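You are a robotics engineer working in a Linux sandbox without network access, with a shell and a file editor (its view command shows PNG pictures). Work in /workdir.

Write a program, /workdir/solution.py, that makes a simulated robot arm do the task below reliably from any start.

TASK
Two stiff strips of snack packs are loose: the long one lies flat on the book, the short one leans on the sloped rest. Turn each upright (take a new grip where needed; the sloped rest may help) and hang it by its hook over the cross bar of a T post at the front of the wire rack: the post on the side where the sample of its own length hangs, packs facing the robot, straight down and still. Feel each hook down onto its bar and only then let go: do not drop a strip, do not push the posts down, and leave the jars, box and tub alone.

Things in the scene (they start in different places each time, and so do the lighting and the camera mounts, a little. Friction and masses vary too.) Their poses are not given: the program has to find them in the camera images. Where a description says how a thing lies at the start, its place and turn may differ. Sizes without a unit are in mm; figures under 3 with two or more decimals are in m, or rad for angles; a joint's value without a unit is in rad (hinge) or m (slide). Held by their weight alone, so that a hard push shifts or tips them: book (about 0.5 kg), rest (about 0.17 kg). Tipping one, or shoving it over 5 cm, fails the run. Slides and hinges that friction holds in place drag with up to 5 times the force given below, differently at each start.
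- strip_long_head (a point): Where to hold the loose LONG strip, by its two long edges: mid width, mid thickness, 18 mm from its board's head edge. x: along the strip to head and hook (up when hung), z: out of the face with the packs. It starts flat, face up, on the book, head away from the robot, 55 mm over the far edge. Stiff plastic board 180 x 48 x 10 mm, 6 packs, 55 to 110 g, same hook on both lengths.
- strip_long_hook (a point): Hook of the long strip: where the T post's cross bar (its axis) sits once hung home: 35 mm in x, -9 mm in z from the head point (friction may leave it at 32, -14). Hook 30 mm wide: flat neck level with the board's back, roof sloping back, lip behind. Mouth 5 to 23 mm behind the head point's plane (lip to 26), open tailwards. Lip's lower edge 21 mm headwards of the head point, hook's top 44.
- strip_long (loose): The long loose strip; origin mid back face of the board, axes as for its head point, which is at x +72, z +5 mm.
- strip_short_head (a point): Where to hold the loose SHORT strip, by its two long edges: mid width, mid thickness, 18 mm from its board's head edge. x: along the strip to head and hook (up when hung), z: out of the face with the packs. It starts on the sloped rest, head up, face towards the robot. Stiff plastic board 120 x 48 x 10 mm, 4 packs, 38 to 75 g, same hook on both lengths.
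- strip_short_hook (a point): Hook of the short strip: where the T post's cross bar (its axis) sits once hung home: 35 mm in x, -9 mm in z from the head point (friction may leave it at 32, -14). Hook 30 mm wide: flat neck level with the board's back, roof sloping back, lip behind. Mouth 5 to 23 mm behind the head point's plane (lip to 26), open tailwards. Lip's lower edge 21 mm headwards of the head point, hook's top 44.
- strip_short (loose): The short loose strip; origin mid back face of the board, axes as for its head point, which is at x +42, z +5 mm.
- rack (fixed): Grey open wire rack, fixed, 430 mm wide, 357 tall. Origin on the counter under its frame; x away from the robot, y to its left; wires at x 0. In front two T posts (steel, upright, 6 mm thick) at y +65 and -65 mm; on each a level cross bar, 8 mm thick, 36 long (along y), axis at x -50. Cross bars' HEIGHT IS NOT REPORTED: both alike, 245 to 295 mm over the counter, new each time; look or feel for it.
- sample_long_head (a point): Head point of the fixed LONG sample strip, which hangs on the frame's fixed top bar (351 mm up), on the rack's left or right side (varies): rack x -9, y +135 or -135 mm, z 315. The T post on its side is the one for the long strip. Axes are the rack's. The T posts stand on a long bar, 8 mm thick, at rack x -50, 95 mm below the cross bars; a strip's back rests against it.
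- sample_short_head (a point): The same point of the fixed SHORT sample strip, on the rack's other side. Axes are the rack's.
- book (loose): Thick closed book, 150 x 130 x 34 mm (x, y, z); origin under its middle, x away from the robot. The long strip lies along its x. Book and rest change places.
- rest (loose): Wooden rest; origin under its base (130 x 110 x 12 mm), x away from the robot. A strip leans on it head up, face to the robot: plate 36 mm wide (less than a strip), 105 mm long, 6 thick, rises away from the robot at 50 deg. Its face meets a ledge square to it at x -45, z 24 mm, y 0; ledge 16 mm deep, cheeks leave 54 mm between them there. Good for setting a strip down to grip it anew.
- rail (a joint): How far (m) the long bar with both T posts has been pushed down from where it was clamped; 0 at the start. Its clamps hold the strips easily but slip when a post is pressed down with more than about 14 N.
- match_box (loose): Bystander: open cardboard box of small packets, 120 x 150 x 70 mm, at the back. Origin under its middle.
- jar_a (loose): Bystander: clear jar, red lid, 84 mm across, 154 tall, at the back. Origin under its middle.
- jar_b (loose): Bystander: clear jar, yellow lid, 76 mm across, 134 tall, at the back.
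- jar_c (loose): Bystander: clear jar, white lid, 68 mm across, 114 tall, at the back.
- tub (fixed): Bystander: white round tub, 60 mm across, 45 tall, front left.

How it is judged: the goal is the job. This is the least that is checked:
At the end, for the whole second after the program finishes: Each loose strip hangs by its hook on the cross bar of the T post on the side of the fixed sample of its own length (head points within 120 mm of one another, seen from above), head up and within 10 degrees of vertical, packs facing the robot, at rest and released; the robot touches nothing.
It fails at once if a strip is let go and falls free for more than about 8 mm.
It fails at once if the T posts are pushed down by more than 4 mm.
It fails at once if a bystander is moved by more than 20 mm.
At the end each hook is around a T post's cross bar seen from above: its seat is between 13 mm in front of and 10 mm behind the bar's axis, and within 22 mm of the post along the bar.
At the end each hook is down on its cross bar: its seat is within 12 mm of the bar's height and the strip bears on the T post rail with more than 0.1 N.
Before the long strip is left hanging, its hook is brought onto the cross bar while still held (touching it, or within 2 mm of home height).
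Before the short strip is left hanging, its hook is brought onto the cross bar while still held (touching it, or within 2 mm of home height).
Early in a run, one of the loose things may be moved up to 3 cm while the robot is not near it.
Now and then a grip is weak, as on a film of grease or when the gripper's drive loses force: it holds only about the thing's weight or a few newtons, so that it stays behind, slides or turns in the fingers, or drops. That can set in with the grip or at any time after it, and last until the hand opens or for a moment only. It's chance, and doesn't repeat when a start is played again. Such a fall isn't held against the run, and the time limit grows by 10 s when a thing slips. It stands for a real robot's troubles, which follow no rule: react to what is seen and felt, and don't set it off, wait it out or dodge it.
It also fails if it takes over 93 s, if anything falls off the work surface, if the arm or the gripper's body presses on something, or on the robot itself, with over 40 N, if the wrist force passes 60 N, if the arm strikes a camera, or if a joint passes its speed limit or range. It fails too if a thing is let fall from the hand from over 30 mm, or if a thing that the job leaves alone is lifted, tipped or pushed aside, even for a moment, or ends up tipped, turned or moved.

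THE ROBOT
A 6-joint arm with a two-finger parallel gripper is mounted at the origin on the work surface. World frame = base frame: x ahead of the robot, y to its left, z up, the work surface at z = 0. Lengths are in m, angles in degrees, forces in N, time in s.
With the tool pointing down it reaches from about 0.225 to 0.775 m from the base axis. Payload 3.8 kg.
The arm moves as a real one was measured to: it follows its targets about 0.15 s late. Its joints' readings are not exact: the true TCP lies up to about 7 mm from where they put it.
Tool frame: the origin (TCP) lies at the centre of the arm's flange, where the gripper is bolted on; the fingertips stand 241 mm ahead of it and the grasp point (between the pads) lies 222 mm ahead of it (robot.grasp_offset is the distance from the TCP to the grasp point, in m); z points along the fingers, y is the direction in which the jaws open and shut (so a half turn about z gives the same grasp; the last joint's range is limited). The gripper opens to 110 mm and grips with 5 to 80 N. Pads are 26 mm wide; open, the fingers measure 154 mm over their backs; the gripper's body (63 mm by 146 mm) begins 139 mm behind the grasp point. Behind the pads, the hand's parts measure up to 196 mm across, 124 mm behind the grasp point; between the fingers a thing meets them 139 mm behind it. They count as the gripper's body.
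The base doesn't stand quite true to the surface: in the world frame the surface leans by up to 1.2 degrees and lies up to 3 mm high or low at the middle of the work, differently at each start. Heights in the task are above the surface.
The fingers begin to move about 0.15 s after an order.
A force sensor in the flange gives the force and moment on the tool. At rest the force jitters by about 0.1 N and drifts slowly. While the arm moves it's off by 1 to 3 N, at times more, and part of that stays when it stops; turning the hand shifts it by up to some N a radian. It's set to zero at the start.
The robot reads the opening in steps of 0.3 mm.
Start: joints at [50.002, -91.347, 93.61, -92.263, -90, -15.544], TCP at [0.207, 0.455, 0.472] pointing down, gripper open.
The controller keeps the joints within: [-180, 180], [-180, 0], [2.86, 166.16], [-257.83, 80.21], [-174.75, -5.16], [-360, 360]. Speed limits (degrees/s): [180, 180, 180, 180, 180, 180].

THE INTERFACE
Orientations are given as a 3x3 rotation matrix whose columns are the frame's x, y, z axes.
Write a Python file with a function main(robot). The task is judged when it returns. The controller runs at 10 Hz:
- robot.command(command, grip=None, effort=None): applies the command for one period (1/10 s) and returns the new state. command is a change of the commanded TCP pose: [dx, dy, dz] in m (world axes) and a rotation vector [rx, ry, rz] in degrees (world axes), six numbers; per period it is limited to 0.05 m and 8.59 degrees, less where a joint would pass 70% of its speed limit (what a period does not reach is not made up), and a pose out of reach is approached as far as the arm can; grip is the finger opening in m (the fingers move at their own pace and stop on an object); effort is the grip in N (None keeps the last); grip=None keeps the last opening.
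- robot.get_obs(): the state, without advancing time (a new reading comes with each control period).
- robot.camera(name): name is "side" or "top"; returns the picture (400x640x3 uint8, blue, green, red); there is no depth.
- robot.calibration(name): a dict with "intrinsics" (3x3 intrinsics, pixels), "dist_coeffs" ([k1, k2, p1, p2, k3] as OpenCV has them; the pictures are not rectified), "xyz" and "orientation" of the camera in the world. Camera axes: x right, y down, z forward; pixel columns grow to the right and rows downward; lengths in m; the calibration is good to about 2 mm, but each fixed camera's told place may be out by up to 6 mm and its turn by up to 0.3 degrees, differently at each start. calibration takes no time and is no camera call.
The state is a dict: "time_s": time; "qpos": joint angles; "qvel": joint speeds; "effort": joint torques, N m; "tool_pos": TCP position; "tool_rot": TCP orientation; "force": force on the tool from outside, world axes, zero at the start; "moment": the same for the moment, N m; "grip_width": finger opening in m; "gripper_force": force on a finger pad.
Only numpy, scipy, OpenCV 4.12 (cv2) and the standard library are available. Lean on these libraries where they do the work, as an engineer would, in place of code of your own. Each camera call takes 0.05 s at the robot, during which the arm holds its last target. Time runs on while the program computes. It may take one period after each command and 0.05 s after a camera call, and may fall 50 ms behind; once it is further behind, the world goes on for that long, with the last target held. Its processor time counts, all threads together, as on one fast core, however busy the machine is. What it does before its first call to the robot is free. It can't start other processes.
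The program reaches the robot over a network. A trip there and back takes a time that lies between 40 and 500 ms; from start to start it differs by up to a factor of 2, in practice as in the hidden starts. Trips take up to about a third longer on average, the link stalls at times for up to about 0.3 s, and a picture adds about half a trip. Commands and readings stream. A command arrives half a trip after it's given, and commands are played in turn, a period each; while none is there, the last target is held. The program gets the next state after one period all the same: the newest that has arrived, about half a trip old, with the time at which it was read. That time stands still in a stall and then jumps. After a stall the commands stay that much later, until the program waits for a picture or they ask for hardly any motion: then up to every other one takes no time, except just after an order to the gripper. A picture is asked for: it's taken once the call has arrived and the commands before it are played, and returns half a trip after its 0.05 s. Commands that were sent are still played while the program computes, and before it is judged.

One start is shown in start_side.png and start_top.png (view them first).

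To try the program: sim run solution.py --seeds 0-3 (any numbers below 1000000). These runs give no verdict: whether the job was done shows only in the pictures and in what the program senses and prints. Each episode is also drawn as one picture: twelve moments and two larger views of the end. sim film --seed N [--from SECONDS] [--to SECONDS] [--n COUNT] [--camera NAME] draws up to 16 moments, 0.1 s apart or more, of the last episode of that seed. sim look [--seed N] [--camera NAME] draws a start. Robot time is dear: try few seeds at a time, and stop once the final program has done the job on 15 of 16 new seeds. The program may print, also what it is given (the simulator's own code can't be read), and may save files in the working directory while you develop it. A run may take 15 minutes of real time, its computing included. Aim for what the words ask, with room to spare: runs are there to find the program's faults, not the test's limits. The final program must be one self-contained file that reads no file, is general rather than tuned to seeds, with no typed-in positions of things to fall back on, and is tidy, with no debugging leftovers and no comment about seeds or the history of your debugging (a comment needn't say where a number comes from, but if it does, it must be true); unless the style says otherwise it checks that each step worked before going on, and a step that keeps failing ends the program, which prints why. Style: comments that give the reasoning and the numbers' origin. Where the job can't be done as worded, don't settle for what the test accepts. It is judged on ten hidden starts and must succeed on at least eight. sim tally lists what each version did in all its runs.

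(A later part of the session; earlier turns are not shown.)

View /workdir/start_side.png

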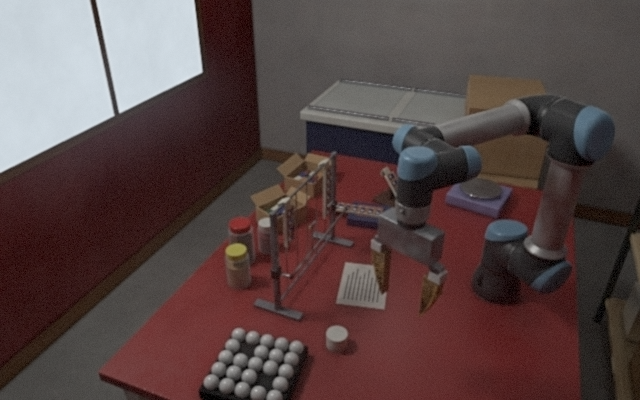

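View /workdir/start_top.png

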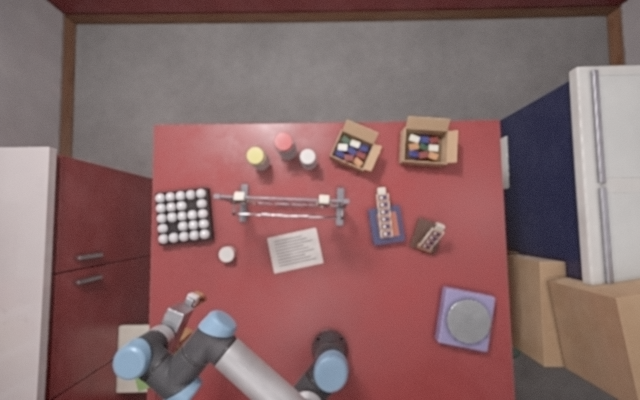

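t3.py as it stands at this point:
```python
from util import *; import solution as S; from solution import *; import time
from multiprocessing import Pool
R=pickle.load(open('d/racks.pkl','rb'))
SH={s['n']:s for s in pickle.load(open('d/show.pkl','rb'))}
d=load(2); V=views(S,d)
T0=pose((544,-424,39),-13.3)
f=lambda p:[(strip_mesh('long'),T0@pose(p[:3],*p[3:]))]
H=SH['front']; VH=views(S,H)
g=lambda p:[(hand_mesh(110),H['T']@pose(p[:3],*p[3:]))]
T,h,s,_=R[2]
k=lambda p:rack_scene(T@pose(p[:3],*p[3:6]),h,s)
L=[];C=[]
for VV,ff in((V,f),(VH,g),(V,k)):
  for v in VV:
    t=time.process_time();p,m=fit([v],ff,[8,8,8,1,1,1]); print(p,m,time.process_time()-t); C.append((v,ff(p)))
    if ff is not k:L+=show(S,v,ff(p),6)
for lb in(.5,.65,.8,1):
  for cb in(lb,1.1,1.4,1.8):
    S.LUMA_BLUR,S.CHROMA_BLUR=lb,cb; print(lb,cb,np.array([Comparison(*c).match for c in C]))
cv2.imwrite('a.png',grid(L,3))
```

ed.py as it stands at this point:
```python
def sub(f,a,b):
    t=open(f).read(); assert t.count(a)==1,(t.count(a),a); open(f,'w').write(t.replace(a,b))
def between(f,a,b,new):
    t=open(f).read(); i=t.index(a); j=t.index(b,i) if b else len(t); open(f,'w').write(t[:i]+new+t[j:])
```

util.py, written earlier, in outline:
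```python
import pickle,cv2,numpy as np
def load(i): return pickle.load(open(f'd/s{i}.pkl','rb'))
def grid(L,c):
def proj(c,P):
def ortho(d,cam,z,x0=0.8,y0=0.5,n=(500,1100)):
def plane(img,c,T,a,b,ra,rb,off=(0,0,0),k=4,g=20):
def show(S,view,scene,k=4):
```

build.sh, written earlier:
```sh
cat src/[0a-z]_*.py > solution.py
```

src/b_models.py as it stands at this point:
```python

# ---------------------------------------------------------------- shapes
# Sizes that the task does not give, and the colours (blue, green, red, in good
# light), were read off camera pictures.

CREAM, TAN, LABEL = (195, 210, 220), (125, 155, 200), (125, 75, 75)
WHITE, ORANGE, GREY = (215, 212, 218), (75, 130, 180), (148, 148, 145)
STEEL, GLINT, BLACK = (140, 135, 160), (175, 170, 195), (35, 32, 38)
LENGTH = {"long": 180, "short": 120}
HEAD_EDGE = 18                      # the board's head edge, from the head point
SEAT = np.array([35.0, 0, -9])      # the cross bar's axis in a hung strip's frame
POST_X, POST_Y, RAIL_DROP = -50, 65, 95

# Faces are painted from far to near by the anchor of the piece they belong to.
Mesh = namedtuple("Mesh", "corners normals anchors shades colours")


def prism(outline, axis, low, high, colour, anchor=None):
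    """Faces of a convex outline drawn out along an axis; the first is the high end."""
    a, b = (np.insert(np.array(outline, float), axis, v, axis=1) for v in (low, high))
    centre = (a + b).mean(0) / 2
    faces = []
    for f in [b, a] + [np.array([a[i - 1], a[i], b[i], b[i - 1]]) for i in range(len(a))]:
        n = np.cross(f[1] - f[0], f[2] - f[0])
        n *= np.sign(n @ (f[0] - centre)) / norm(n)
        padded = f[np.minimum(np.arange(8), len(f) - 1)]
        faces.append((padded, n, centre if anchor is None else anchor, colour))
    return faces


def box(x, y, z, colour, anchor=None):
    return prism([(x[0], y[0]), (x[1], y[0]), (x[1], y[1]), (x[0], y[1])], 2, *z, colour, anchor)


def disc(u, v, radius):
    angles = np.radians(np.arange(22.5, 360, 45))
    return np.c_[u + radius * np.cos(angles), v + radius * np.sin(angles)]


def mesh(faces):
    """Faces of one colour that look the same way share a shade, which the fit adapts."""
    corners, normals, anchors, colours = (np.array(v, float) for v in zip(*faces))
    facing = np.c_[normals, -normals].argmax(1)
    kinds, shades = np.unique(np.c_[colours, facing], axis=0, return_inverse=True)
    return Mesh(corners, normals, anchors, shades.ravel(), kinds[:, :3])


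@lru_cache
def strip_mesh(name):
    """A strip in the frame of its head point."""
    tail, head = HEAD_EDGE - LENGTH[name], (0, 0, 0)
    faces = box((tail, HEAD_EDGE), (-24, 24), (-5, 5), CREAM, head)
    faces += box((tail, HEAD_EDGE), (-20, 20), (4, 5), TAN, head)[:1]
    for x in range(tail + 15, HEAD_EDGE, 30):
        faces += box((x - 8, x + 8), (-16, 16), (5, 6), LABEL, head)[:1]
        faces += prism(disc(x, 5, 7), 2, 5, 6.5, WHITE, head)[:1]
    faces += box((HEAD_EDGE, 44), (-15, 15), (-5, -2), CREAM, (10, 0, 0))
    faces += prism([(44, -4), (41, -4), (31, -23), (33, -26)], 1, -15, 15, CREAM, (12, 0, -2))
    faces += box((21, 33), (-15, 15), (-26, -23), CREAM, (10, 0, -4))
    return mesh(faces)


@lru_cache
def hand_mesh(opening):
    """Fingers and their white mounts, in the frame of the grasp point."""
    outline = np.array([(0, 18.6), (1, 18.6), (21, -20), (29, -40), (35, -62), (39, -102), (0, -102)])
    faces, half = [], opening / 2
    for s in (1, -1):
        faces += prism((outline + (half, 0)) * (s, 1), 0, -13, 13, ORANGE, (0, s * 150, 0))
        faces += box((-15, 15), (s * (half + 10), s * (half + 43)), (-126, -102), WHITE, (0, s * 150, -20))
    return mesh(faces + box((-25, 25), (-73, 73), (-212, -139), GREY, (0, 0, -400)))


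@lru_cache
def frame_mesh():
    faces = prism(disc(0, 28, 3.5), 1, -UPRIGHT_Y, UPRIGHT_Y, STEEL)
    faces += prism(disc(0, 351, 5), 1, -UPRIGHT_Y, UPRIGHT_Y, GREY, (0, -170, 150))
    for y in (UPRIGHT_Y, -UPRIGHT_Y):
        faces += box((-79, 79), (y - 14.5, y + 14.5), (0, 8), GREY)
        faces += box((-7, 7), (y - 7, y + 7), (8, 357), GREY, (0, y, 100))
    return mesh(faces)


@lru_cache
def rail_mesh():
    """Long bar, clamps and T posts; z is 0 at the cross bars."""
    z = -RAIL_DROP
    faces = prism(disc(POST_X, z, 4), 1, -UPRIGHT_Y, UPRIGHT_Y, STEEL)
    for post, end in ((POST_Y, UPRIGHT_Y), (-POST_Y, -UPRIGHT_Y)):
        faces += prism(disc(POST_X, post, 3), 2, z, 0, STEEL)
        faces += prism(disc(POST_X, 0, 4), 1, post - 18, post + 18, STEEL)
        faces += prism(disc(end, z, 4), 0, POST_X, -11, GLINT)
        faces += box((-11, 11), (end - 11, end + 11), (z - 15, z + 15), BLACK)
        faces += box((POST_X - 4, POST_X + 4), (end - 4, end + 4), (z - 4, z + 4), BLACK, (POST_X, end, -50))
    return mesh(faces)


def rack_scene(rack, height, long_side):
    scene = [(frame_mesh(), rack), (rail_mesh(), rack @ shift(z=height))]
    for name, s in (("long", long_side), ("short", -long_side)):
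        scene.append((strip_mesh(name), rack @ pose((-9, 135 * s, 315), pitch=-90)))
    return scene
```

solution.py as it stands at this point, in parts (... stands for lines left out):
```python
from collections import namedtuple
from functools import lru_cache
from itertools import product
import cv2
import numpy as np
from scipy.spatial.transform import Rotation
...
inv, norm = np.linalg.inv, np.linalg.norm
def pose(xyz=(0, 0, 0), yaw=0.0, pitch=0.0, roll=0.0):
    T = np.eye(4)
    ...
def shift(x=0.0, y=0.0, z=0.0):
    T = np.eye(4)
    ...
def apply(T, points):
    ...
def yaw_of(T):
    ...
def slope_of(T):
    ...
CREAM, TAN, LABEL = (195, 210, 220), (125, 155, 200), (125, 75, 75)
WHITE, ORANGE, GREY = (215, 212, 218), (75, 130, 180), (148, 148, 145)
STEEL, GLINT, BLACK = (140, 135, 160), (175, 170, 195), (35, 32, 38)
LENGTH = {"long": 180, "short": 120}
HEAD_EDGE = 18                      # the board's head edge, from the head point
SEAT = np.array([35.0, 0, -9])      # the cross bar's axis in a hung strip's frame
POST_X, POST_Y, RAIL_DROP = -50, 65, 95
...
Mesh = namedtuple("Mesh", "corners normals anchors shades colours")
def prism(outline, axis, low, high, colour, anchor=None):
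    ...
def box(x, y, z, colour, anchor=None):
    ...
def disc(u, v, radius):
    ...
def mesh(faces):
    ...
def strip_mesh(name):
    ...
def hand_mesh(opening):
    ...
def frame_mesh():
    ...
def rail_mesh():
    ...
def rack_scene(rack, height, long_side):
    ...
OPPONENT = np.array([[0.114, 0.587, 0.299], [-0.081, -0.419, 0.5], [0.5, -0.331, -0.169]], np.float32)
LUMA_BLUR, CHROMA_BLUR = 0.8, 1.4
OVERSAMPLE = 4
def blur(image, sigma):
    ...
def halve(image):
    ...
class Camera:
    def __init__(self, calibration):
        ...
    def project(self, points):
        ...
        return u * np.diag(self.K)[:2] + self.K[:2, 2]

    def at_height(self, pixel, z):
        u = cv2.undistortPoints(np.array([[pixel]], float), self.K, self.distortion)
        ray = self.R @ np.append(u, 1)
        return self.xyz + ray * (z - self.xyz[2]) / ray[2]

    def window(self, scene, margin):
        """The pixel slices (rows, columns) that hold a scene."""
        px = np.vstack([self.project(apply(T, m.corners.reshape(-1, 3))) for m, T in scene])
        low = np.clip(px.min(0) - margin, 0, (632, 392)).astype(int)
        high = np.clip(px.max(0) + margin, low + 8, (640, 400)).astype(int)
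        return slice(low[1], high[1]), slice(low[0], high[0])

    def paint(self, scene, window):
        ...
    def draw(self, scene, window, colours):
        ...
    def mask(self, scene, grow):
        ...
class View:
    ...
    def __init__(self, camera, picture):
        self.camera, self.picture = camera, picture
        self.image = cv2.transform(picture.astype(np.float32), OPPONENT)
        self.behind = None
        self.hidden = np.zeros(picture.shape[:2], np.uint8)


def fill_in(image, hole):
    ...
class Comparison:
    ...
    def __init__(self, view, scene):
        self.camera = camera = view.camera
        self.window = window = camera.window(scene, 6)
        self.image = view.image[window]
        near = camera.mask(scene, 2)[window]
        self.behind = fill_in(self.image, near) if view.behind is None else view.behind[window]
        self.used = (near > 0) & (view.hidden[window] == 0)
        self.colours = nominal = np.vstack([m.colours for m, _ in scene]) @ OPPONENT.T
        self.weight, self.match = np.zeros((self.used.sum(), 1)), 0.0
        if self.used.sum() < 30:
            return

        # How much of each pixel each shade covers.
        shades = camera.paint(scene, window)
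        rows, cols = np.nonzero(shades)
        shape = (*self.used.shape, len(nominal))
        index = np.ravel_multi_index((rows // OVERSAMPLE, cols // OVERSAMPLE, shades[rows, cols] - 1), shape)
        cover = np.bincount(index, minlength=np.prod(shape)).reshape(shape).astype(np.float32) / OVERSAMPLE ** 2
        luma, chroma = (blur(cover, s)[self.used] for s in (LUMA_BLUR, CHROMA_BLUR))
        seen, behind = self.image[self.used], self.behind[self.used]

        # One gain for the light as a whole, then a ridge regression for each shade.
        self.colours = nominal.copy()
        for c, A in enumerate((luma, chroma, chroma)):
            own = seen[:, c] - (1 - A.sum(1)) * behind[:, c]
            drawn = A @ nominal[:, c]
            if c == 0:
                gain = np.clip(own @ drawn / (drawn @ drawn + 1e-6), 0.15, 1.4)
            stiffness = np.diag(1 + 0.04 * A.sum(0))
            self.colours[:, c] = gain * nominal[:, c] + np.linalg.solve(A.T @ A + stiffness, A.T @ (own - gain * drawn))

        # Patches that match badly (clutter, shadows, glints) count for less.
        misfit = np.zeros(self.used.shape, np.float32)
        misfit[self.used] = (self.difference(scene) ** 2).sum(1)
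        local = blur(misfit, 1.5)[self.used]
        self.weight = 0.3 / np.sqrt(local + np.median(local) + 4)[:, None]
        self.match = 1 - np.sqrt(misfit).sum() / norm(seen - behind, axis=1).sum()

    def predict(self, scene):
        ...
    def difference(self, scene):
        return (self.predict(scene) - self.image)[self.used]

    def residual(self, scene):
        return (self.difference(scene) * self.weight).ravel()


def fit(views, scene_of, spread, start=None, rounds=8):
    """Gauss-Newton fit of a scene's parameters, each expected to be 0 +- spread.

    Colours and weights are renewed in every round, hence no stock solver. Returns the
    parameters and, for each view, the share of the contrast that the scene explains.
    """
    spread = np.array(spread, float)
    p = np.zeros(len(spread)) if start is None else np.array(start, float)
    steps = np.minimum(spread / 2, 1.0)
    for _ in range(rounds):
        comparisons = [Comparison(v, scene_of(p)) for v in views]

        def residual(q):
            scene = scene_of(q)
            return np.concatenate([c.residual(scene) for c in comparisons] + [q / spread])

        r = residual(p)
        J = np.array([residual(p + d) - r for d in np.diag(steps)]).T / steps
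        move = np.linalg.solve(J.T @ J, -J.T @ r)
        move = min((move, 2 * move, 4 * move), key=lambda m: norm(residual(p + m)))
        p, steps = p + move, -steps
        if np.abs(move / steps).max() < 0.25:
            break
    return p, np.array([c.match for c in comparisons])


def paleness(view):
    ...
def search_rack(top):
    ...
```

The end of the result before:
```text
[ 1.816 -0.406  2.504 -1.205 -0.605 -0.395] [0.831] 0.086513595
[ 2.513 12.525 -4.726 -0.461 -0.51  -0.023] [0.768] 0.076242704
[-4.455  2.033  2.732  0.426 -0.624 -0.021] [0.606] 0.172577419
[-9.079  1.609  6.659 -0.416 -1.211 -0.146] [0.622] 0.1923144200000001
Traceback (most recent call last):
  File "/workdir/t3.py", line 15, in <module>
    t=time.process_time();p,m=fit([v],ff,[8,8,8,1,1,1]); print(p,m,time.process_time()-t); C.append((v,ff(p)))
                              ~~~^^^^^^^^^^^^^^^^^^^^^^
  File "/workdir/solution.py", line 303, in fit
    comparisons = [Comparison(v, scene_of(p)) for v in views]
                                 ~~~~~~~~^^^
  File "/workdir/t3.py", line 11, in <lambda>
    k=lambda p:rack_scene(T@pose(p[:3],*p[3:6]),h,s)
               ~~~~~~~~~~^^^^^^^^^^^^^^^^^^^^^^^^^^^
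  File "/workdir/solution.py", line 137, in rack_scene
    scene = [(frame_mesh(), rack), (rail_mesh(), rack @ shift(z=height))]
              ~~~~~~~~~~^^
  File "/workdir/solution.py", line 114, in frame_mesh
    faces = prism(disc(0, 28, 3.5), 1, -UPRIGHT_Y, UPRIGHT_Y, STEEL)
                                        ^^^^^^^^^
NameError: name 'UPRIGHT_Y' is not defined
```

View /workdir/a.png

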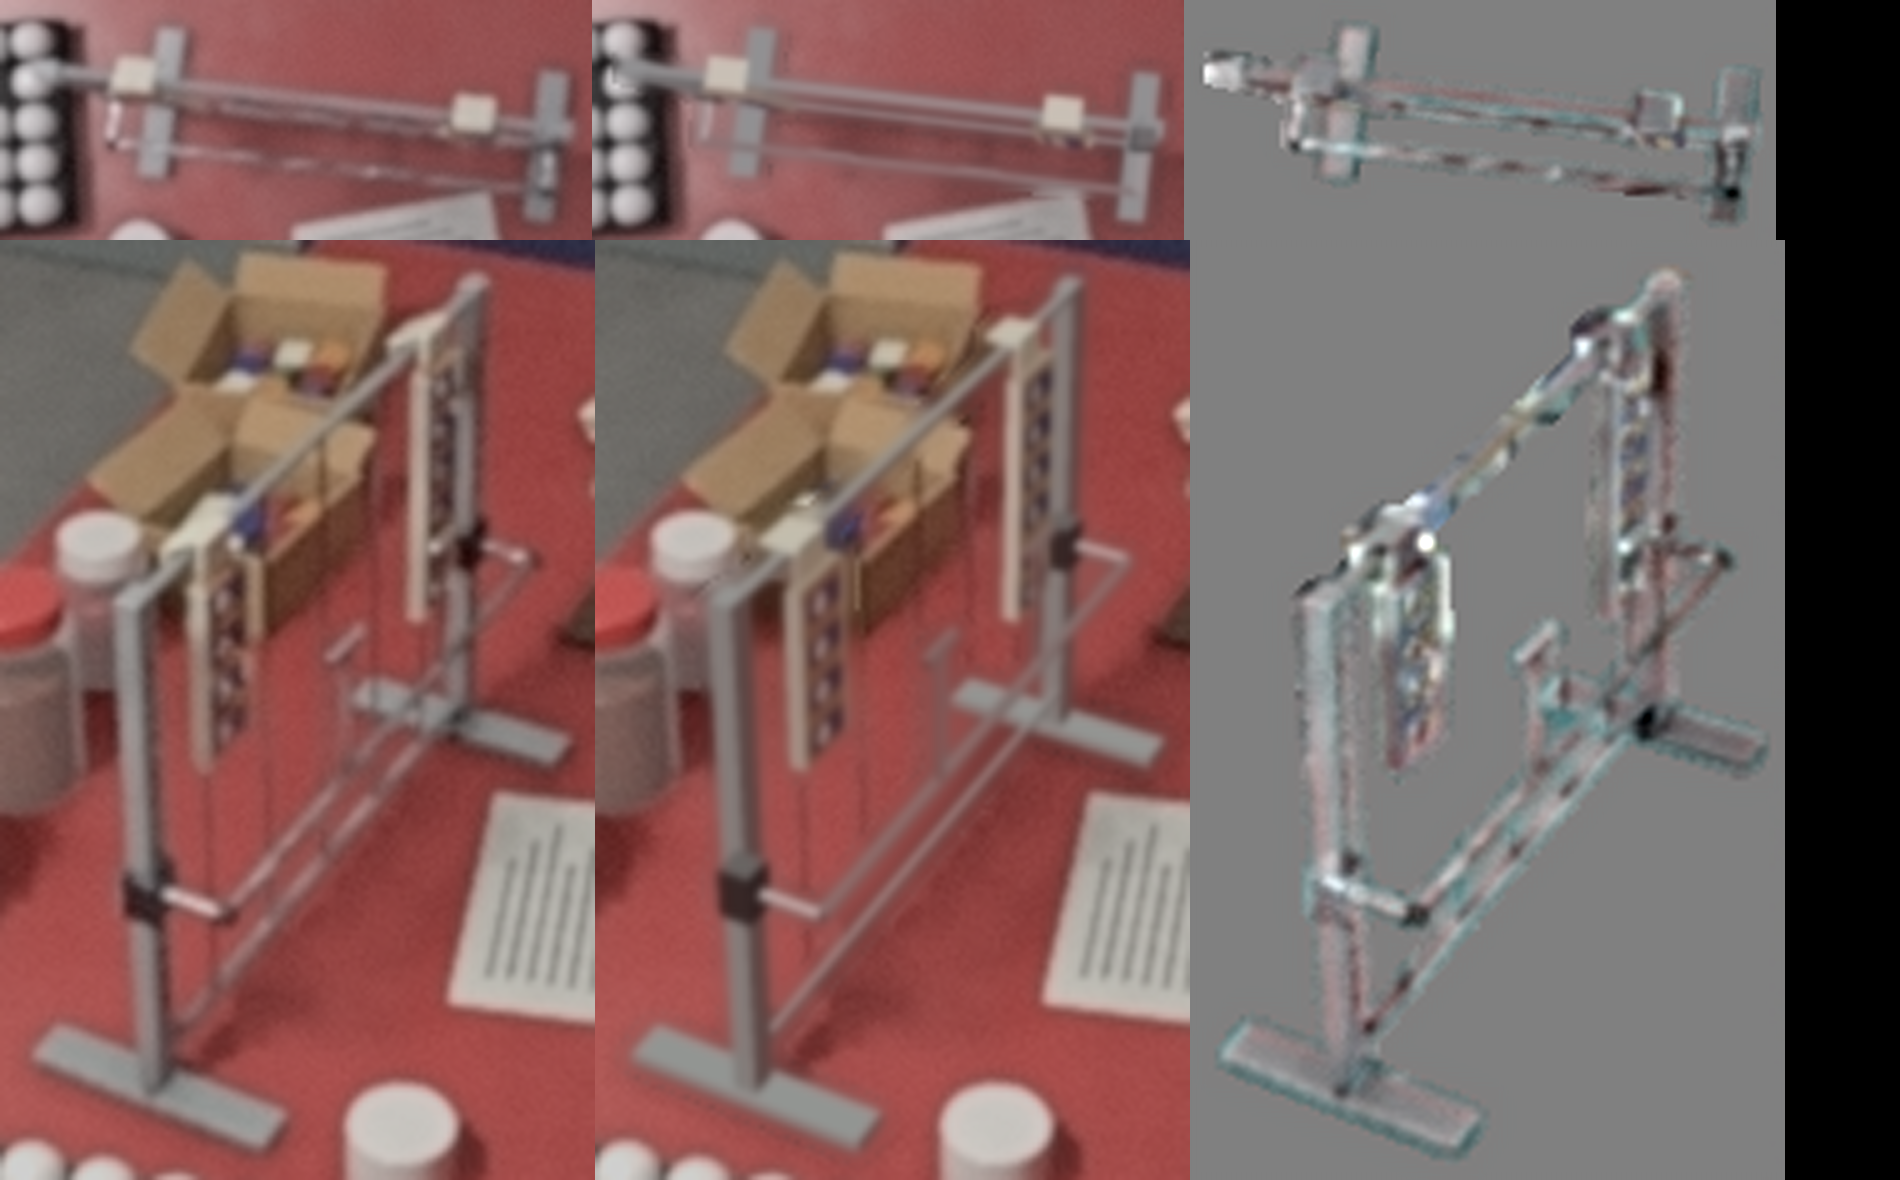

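```bash
cd /workdir; sed -i 's/^POST_X, POST_Y, RAIL_DROP = -50, 65, 95/POST_X, POST_Y, RAIL_DROP, UPRIGHT_Y = -50, 65, 95, 207/' src/b_models.py; sh build.sh; export OMP_NUM_THREADS=1; python3 t3.py
```

View /workdir/a.png

```text
[ 1.816 -0.406  2.504 -1.205 -0.605 -0.395] [0.831] 0.10499200599999992
[ 2.513 12.525 -4.726 -0.461 -0.51  -0.023] [0.768] 0.08802034699999994
[-4.455  2.033  2.732  0.426 -0.624 -0.021] [0.606] 0.18645608200000008
[-9.079  1.609  6.659 -0.416 -1.211 -0.146] [0.622] 0.21357435499999988
[-0.099 -0.605 -0.802 -0.513 -0.066 -0.498] [0.606] 0.34312449199999984
[ 4.877 -2.093 -0.479 -0.225 -0.147 -0.611] [0.651] 0.532328584
0.5 0.5 [0.756 0.72  0.575 0.598 0.521 0.586]
0.5 1.1 [0.762 0.734 0.591 0.611 0.563 0.621]
0.5 1.4 [0.763 0.739 0.596 0.615 0.576 0.632]
0.5 1.8 [0.766 0.743 0.6   0.617 0.582 0.638]
0.65 0.65 [0.796 0.747 0.586 0.608 0.554 0.611]
0.65 1.1 [0.801 0.757 0.597 0.616 0.585 0.635]
0.65 1.4 [0.803 0.763 0.602 0.621 0.598 0.646]
0.65 1.8 [0.806 0.768 0.606 0.623 0.605 0.652]
0.8 0.8 [0.823 0.758 0.594 0.614 0.572 0.624]
0.8 1.1 [0.825 0.765 0.601 0.619 0.592 0.64 ]
0.8 1.4 [0.827 0.771 0.606 0.623 0.606 0.651]
0.8 1.8 [0.831 0.776 0.61  0.626 0.612 0.657]
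1 1 [0.835 0.754 0.598 0.616 0.587 0.634]
1 1.1 [0.837 0.756 0.601 0.617 0.592 0.639]
1 1.4 [0.839 0.761 0.606 0.621 0.606 0.65 ]
1 1.8 [0.843 0.767 0.61  0.624 0.612 0.656]
```

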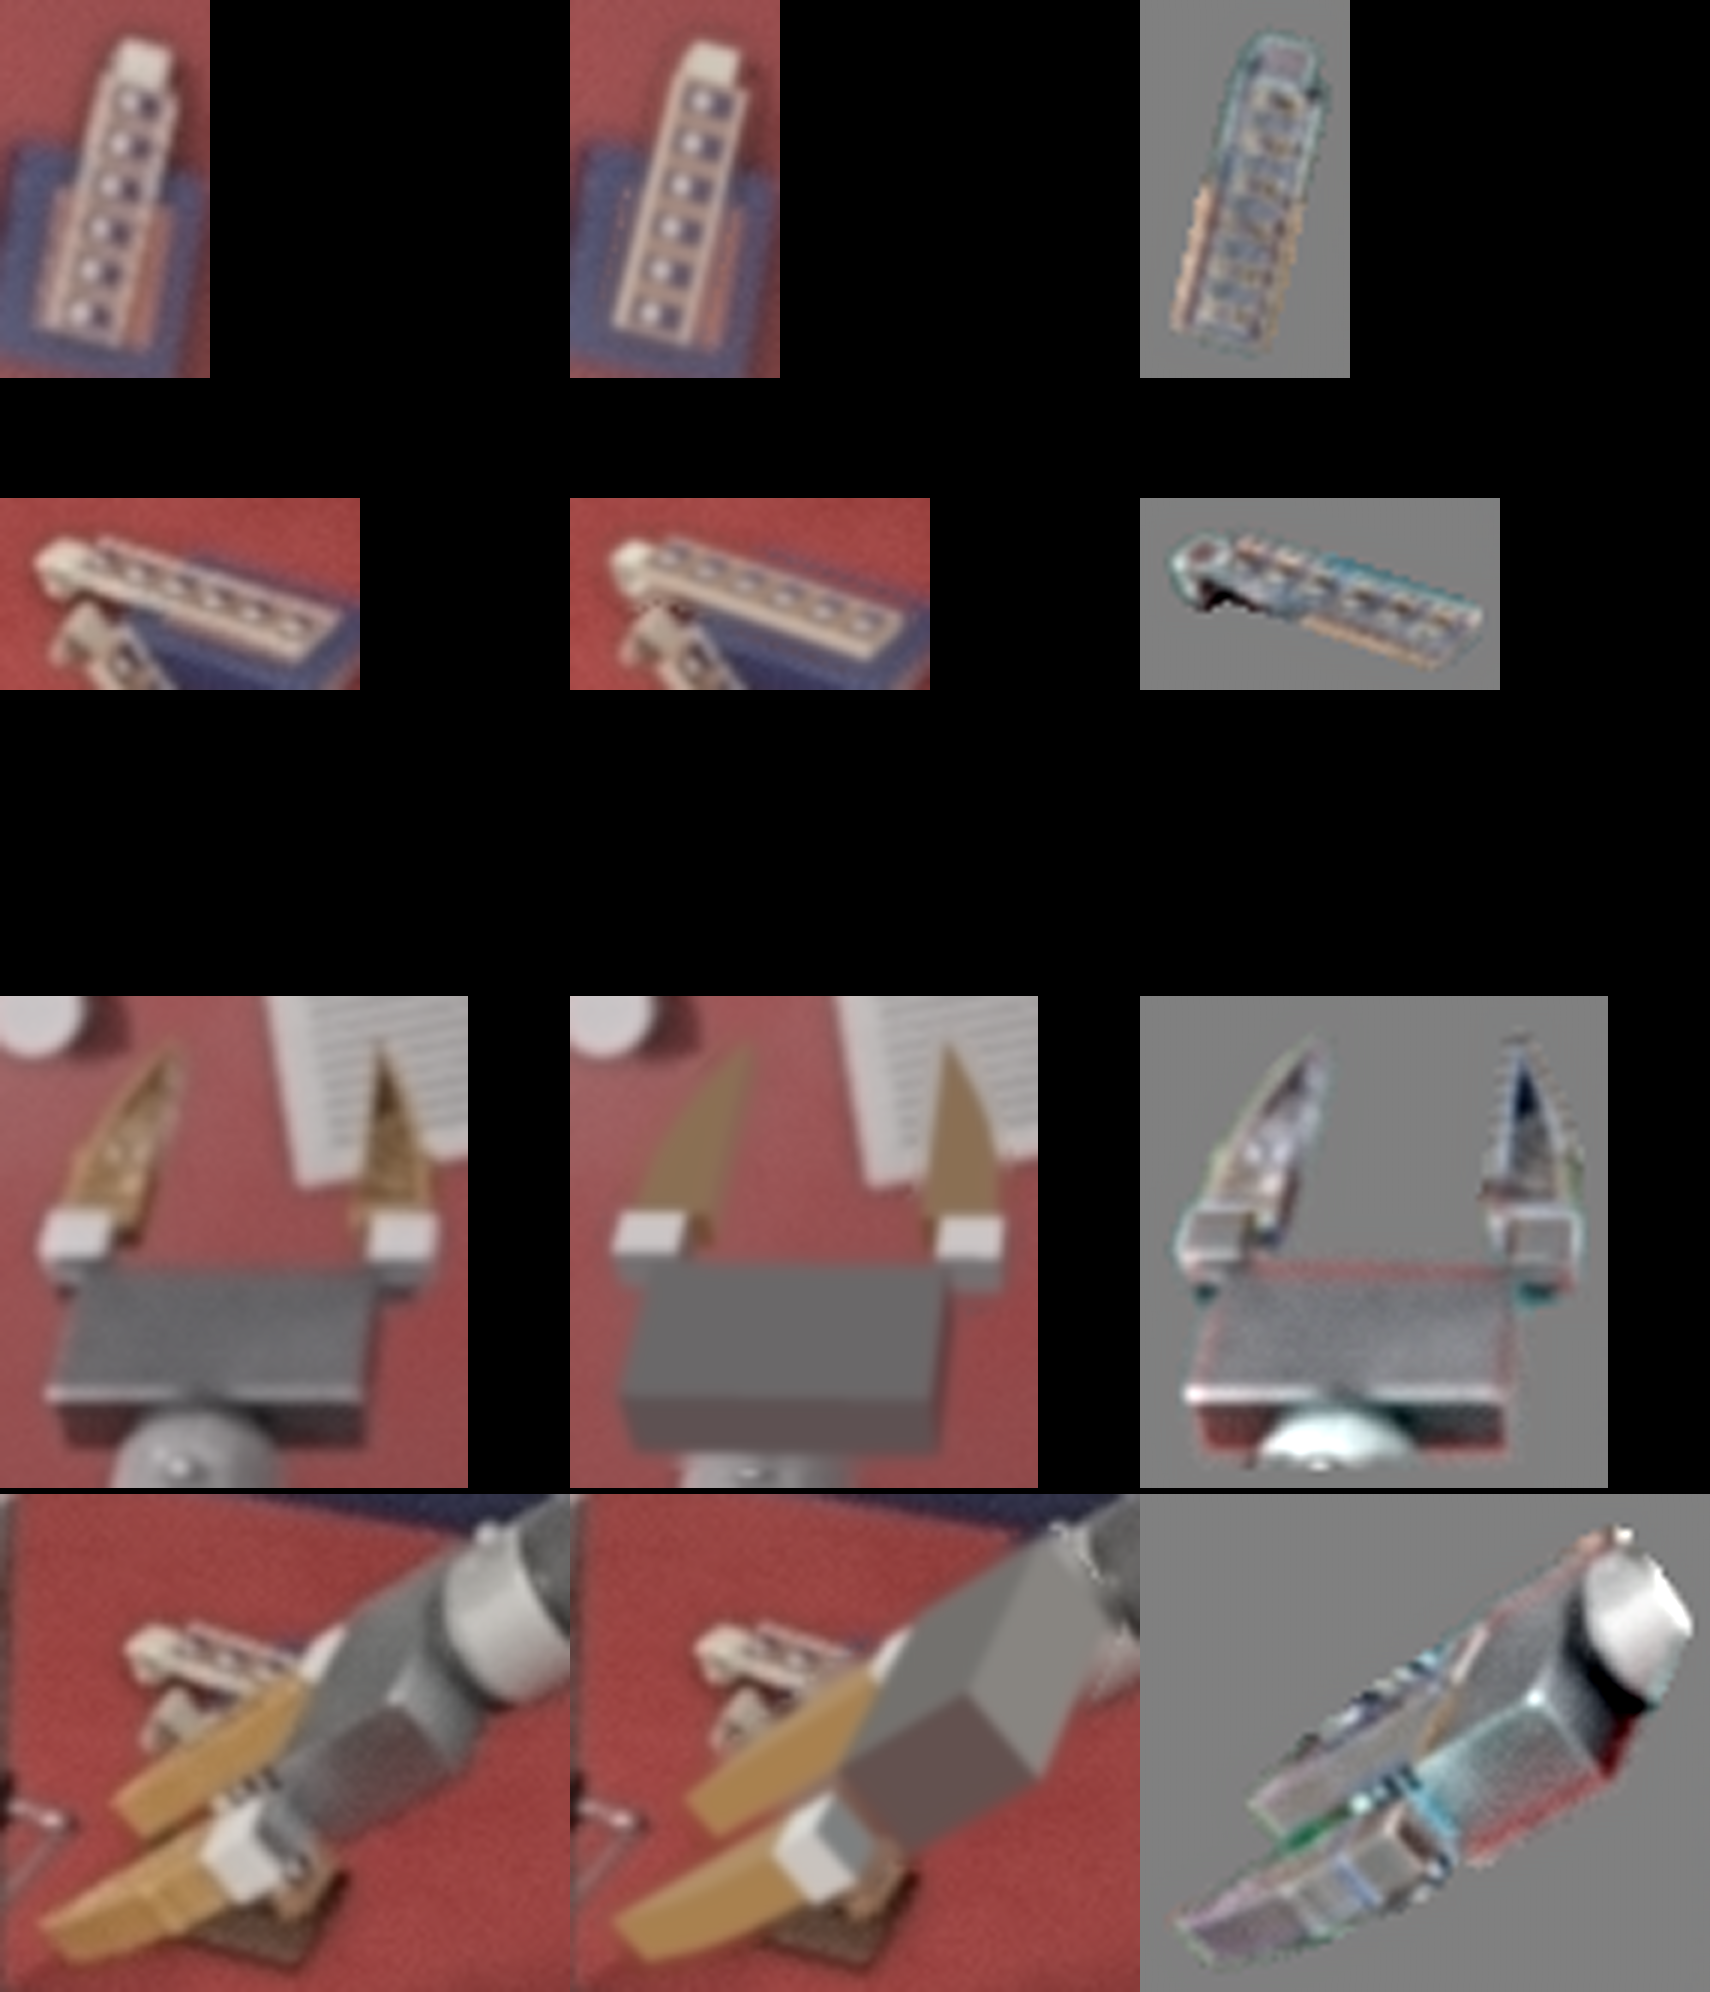

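```bash
cd /workdir; python3 - <<'E'
from ed import *
f='src/b_models.py'
sub(f,"(5, 6), LABEL","(5, 7), LABEL"); sub(f,"2, 5, 6.5, WHITE","2, 5, 7.3, WHITE")
f='src/c_vision.py'
sub(f,"0.8, 1.4","0.85, 1.8")
sub(f,"self.behind = None","self.behind = np.zeros_like(self.image)")
sub(f,"        self.behind = fill_in(self.image, near) if view.behind is None else view.behind[window]\n",
"        # What the surroundings differ by from the known background (shadows) goes on behind the scene.\n        self.behind = view.behind[window] + fill_in(self.image - view.behind[window], near | view.hidden[window])\n")
sub(f,"self.weight, self.match = np.zeros((self.used.sum(), 1)), 0.0","self.weight, self.contrast, self.explained = np.zeros((self.used.sum(), 1)), 1e-6, 0.0")
sub(f,"        self.match = 1 - np.sqrt(misfit).sum() / norm(seen - behind, axis=1).sum()\n","        self.contrast = norm(seen - behind, axis=1).sum()\n        self.explained = self.contrast - np.sqrt(misfit).sum()\n")
sub(f,'''def fit(views''','''def evidence(views, scene):
    """How much contrast a scene explains, for choosing between scenes."""
    return sum(Comparison(v, scene).explained for v in views)


def fit(views''')
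sub(f,"parameters and, for each view, the share","parameters and the share")
sub(f,"np.array([c.match for c in comparisons])","sum(c.explained for c in comparisons) / sum(c.contrast for c in comparisons)")
sub(f,'''    def window(self''','''    def correct(self, point, error):
        """Takes out an error seen at a point. The told place and turn are about equally
        doubtful at this distance, so each gets half."""
        ray = point - self.xyz
        self.xyz = self.xyz - error / 2
        self.R = Rotation.from_rotvec(np.cross(error, ray) / (2 * ray @ ray)).as_matrix() @ self.R

    def window(self''')
open(f,'a').write('''
def slide(view, scene, reach):
    """Slides a drawn scene up to `reach` pixels over the picture: (correlation, pixel shift)."""
    camera = view.camera
    inner, outer = camera.window(scene, 3), camera.window(scene, 3 + reach)
    drawn = blur(camera.draw(scene, inner, np.vstack([m.colours for m, _ in scene]) @ OPPONENT.T), LUMA_BLUR)
    template = drawn[..., :3] + (1 - drawn[..., 3:] / 255) * (OPPONENT @ np.float32(COUNTER))
    green = template @ inv(OPPONENT)[1]
    scores = cv2.matchTemplate(view.picture[outer][..., 1].astype(np.float32), green,
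                               cv2.TM_CCOEFF_NORMED, mask=camera.mask(scene, 2)[inner])
    _, best, _, at = cv2.minMaxLoc(np.nan_to_num(scores, posinf=0, neginf=0))
    return best, np.add(at, (outer[1].start - inner[1].start, outer[0].start - inner[0].start))


def fit_pose(views, shape, guess, spread, rounds=8):
    """Fits one mesh; spread is for world x, y, z and its own yaw, pitch, roll."""
    def placed(p):
        return shift(*p[:3]) @ guess @ pose((0, 0, 0), *p[3:])

    p, match = fit(views, lambda p: [(shape, placed(p))], spread, rounds=rounds)
    return placed(p), match


def aim_cameras(views, hand, opening):
    """Makes each camera see the hand where the joints say it is."""
    shape = hand_mesh(round(opening))
    for view in views:
        camera = view.camera
        _, pixels = slide(view, [(shape, hand)], 7)
        depth = (hand[:3, 3] - camera.xyz) @ camera.R[:, 2]
        guess = shift(*camera.R[:, :2] @ pixels * depth / camera.K[0, 0]) @ hand
        seen, match = fit_pose([view], shape, guess, (4, 4, 4))
        error, ray = seen[:3, 3] - hand[:3, 3], apply(hand, (0, 0, -90)) - camera.xyz
        error -= ray * (error @ ray) / (ray @ ray)
        note("aim", error, match)
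        if match < 0.3:
            raise Failure("a camera does not show the hand where it should be")
        camera.correct(hand[:3, 3], error)


def find_rack(views):
    """The rack's pose, the cross bars' height and the long sample's side (+1 left, -1 right)."""
    top, side = views
    rough = search_rack(top)
    rack, _ = fit_pose([top], frame_mesh(), rough, (8, 8, 1, 2), rounds=3)
    seen, _ = fit_pose([side], frame_mesh(), rack, (8, 1, 8), rounds=4)
    heights = np.arange(245, 296, 10)
    height = max(heights, key=lambda h: evidence([side], rack_scene(seen, h, 1)[:2]))
    left, right = (evidence([side], rack_scene(seen, height, s)) for s in (1, -1))
    long_side = 1 if left > right else -1

    def placed(p):
        return rack @ pose(p[:3], *p[3:6]), height + p[6], long_side

    # Both cameras measure x; what they still disagree by is put down to the side one.
    side.camera.correct(rack[:3, 3], np.array([seen[0, 3] - rack[0, 3], 0, 0]))
    start = [0, 0, seen[2, 3] - rack[2, 3], 0, 0, 0, 0]
    p, match = fit(views, lambda p: rack_scene(*placed(p)), (10, 10, 8, 2, 0.7, 0.7, 10), start, rounds=6)
    note("rack", placed(p)[0][:3, 3], yaw_of(placed(p)[0]), placed(p)[1:], p, (seen - rack)[:3, 3], match, left / right)
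    if match < 0.3:
        raise Failure("the rack was not found")
    return placed(p)


def search_strip(top, name, slope, height):
    """Rough pose of a strip of known slope and head height, pointing about away from the robot."""
    found = []
    for y, yaw in product(range(-525, 526, 150), range(-32, 33, 8)):
        # Perspective changes little within the 150 mm that each drawing is slid.
        T = pose((top.camera.xyz[0], y, height), yaw, -slope)
        score, pixels = slide(top, [(strip_mesh(name), T)], 38)
        T[:3, 3] = top.camera.at_height(top.camera.project(T[:3, 3]) + pixels, height)
        found.append((score, T))
    note("search", sorted(round(f[0], 2) for f in found)[::-1][:18:3])
    return max(found, key=lambda f: f[0])[1]

''')
sub('src/b_models.py',"LENGTH = {","COUNTER = (70, 70, 165)\nLENGTH = {")
sub('src/a_geom.py',"def pose(",'''class Failure(Exception):
    """A step that cannot be made to work; ends the program."""


def note(*a):
    print("   ", *[np.round(x, 2) if not isinstance(x, str) else x for x in a])


def pose(''')
E
sh build.sh; cat > t4.py <<'E'
from util import *; import solution as S; from solution import *; import time
from util import grid
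L=[]
for i in range(12):
    V=views(S,load(i)); t=time.process_time(); r=find_rack(V); t1=time.process_time()
    V[1].hidden=V[1].camera.mask(rack_scene(*r),1)
    for n,sl,z in(('short',50,105),('long',0,39)):
        G=search_strip(V[0],n,sl,z); T,m=fit_pose(V,strip_mesh(n),G,(10,10,6,8,1,1)); print(i,n,T[:3,3],round(yaw_of(T),1),round(slope_of(T),1),round(m,2))
        L+=[np.hstack(show(S,v,[(strip_mesh(n),T)],3)[:2]) for v in V]
    print(t1-t,time.process_time()-t1)
cv2.imwrite('a.png',cv2.resize(grid(L,8),None,fx=.66,fy=.66))
E
export OMP_NUM_THREADS=1; python3 t4.py
```

View /workdir/a.png

```text
    rack [614.76 167.18  -0.41] -6.6 [273.24  -1.  ] [-1.39 -1.89 -0.17  0.3   0.25  0.8  -1.76] [-6.36 -0.75 -1.26] 0.69 0.89
    search [0.93 0.82 0.73 0.65 0.64 0.61]
0 short [ 495.579 -139.971   98.192] 6.4 49.4 0.8
    search [0.86 0.63 0.51 0.48 0.46 0.42]
0 long [ 622.846 -304.11    38.59 ] -2.2 0.0 0.7
1.5214340009999998 0.9339943550000003
    rack [601.07 251.39   7.25] 6.06 [284.14   1.  ] [-3.96 -3.06  6.97 -0.    0.99  0.15 -0.86] [-3.8  -2.45  8.39] 0.64 1.18
    search [0.87 0.82 0.73 0.7  0.67 0.63]
1 short [ 458.997 -377.216  113.53 ] 1.5 49.8 0.75
    search [0.8  0.64 0.56 0.54 0.47 0.46]
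1 long [ 585.27  -192.999   45.025] -3.1 -0.5 0.81
1.3424119799999996 0.9768631430000001
    rack [573.55 197.36  -1.21] -5.53 [253.52  -1.  ] [ 3.27 -0.45 -1.64  0.3  -0.43  0.81 -1.48] [ 3.07 -0.46 -0.91] 0.64 0.92
    search [0.9  0.82 0.76 0.72 0.67 0.63]
2 short [ 470.662 -194.252   94.995] -6.3 50.4 0.72
    search [0.91 0.61 0.57 0.49 0.48 0.46]
2 long [ 545.359 -427.083   34.556] -14.8 0.5 0.69
1.2626850679999997 0.9951883280000002
    rack [656.95 166.12   5.19] 1.15 [268.05  -1.  ] [ 7.08 -1.27  4.12  0.06 -1.19  0.16  3.05] [-1.11  0.11  5.04] 0.61 0.9
    search [0.85 0.8  0.75 0.66 0.64 0.63]
3 short [ 576.138 -234.384  103.135] -7.9 49.7 0.49
    search [0.79 0.67 0.51 0.46 0.43 0.42]
3 long [ 577.924 -246.024   40.659] -19.1 0.8 0.74
1.199266989999999 0.9692596220000009
    rack [588.33 215.9   -3.56] -5.86 [282.36   1.  ] [-1.93  0.52 -3.43  0.28  0.65 -0.23 -2.64] [ 3.59 -0.82 -4.25] 0.67 1.08
    search [0.86 0.78 0.72 0.64 0.61 0.61]
4 short [ 573.458 -126.53    99.129] 8.6 49.9 0.58
    search [0.78 0.6  0.57 0.46 0.4  0.4 ]
4 long [ 573.452 -133.774   34.76 ] 2.0 -0.7 0.68
1.0289081180000004 1.1462261009999999
    rack [614.89 220.42   2.55] -3.03 [264.5  -1. ] [ 1.47 -0.83  2.9   0.44 -0.07  1.   -0.5 ] [ 0.17 -1.62  2.29] 0.64 0.9
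    search [0.91 0.84 0.75 0.71 0.66 0.62]
5 short [ 501.493 -136.816  100.255] 4.3 50.3 0.8
    search [0.79 0.68 0.52 0.51 0.49 0.44]
5 long [ 534.689 -415.678   35.639] -2.7 0.4 0.72
1.2547927179999991 0.9412180010000011
    rack [592.88 198.23   5.75] -1.72 [276.71  -1.  ] [-2.08 -0.01  5.88 -0.12  0.6   0.17  1.71] [ 3.22 -0.34  5.39] 0.67 0.95
    search [0.91 0.8  0.79 0.69 0.67 0.63]
6 short [ 541.835 -140.758  108.332] 13.8 50.5 0.79
    search [0.69 0.6  0.53 0.45 0.43 0.42]
6 long [ 576.68  -368.271   39.809] 4.9 1.1 0.63
1.2568921679999985 0.7715753620000019
    rack [617.05 192.21   3.95] -3.64 [245.12   1.  ] [ 4.65  0.6   3.75 -0.09 -0.57  0.92  0.12] [ 3.18 -1.19  3.85] 0.57 1.07
    search [0.84 0.75 0.68 0.62 0.6  0.58]
7 short [ 573.378 -327.468   98.889] 2.9 50.0 0.48
    search [0.89 0.62 0.45 0.42 0.4  0.39]
7 long [ 576.603 -344.01    32.275] -9.3 0.5 0.75
1.3341668230000003 0.9603283900000008
    rack [581.5  194.06   7.79] 3.99 [263.97  -1.  ] [-1.01 -1.45  7.86  0.37  0.31  0.21 -1.03] [-7.55 -0.52  9.55] 0.61 0.97
    search [0.9  0.84 0.74 0.71 0.66 0.63]
8 short [ 491.265 -196.538  110.779] -15.2 50.4 0.74
    search [0.83 0.6  0.57 0.51 0.49 0.47]
8 long [ 543.692 -392.835   46.439] -0.3 -0.7 0.75
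1.0891003049999988 0.9283224190000006
    rack [624.88 232.97 -16.42] 3.98 [287.15  -1.  ] [ -5.15  -1.13 -16.35   0.33   1.07  -0.09   2.15] [  1.28   0.11 -15.41] 0.6 0.88
    search [0.93 0.86 0.76 0.72 0.69 0.66]
9 short [ 504.481 -410.581   92.061] -0.7 50.3 0.81
    search [0.89 0.62 0.58 0.55 0.5  0.44]
9 long [ 572.965 -151.81    30.018] -0.8 0.3 0.7
1.3564845100000014 0.9837727749999985
    rack [600.81 165.44  -5.2 ] -4.98 [277.5   1. ] [-2.92  0.06 -5.37  0.18  0.85  0.49  2.5 ] [-0.01 -0.98 -6.67] 0.68 1.13
    search [0.89 0.85 0.74 0.71 0.65 0.63]
10 short [ 557.91  -152.374   94.65 ] -0.3 50.1 0.82
    search [0.87 0.63 0.62 0.54 0.49 0.45]
10 long [ 582.423 -400.938   27.981] -6.7 -0.2 0.76
0.9614826100000009 0.916450832999999
    rack [563.09 162.58   2.29] -6.51 [252.21   1.  ] [ 4.5   1.07  2.25 -0.02 -0.45 -0.37 -2.79] [5.3  0.19 0.64] 0.51 1.03
    search [0.89 0.84 0.75 0.68 0.66 0.64]
11 short [ 444.613 -373.255  101.436] -13.4 50.9 0.73
    search [0.66 0.61 0.48 0.45 0.43 0.4 ]
11 long [ 566.207 -163.802   42.669] 16.2 -0.3 0.54
1.351405462999999 0.9599004029999989
```

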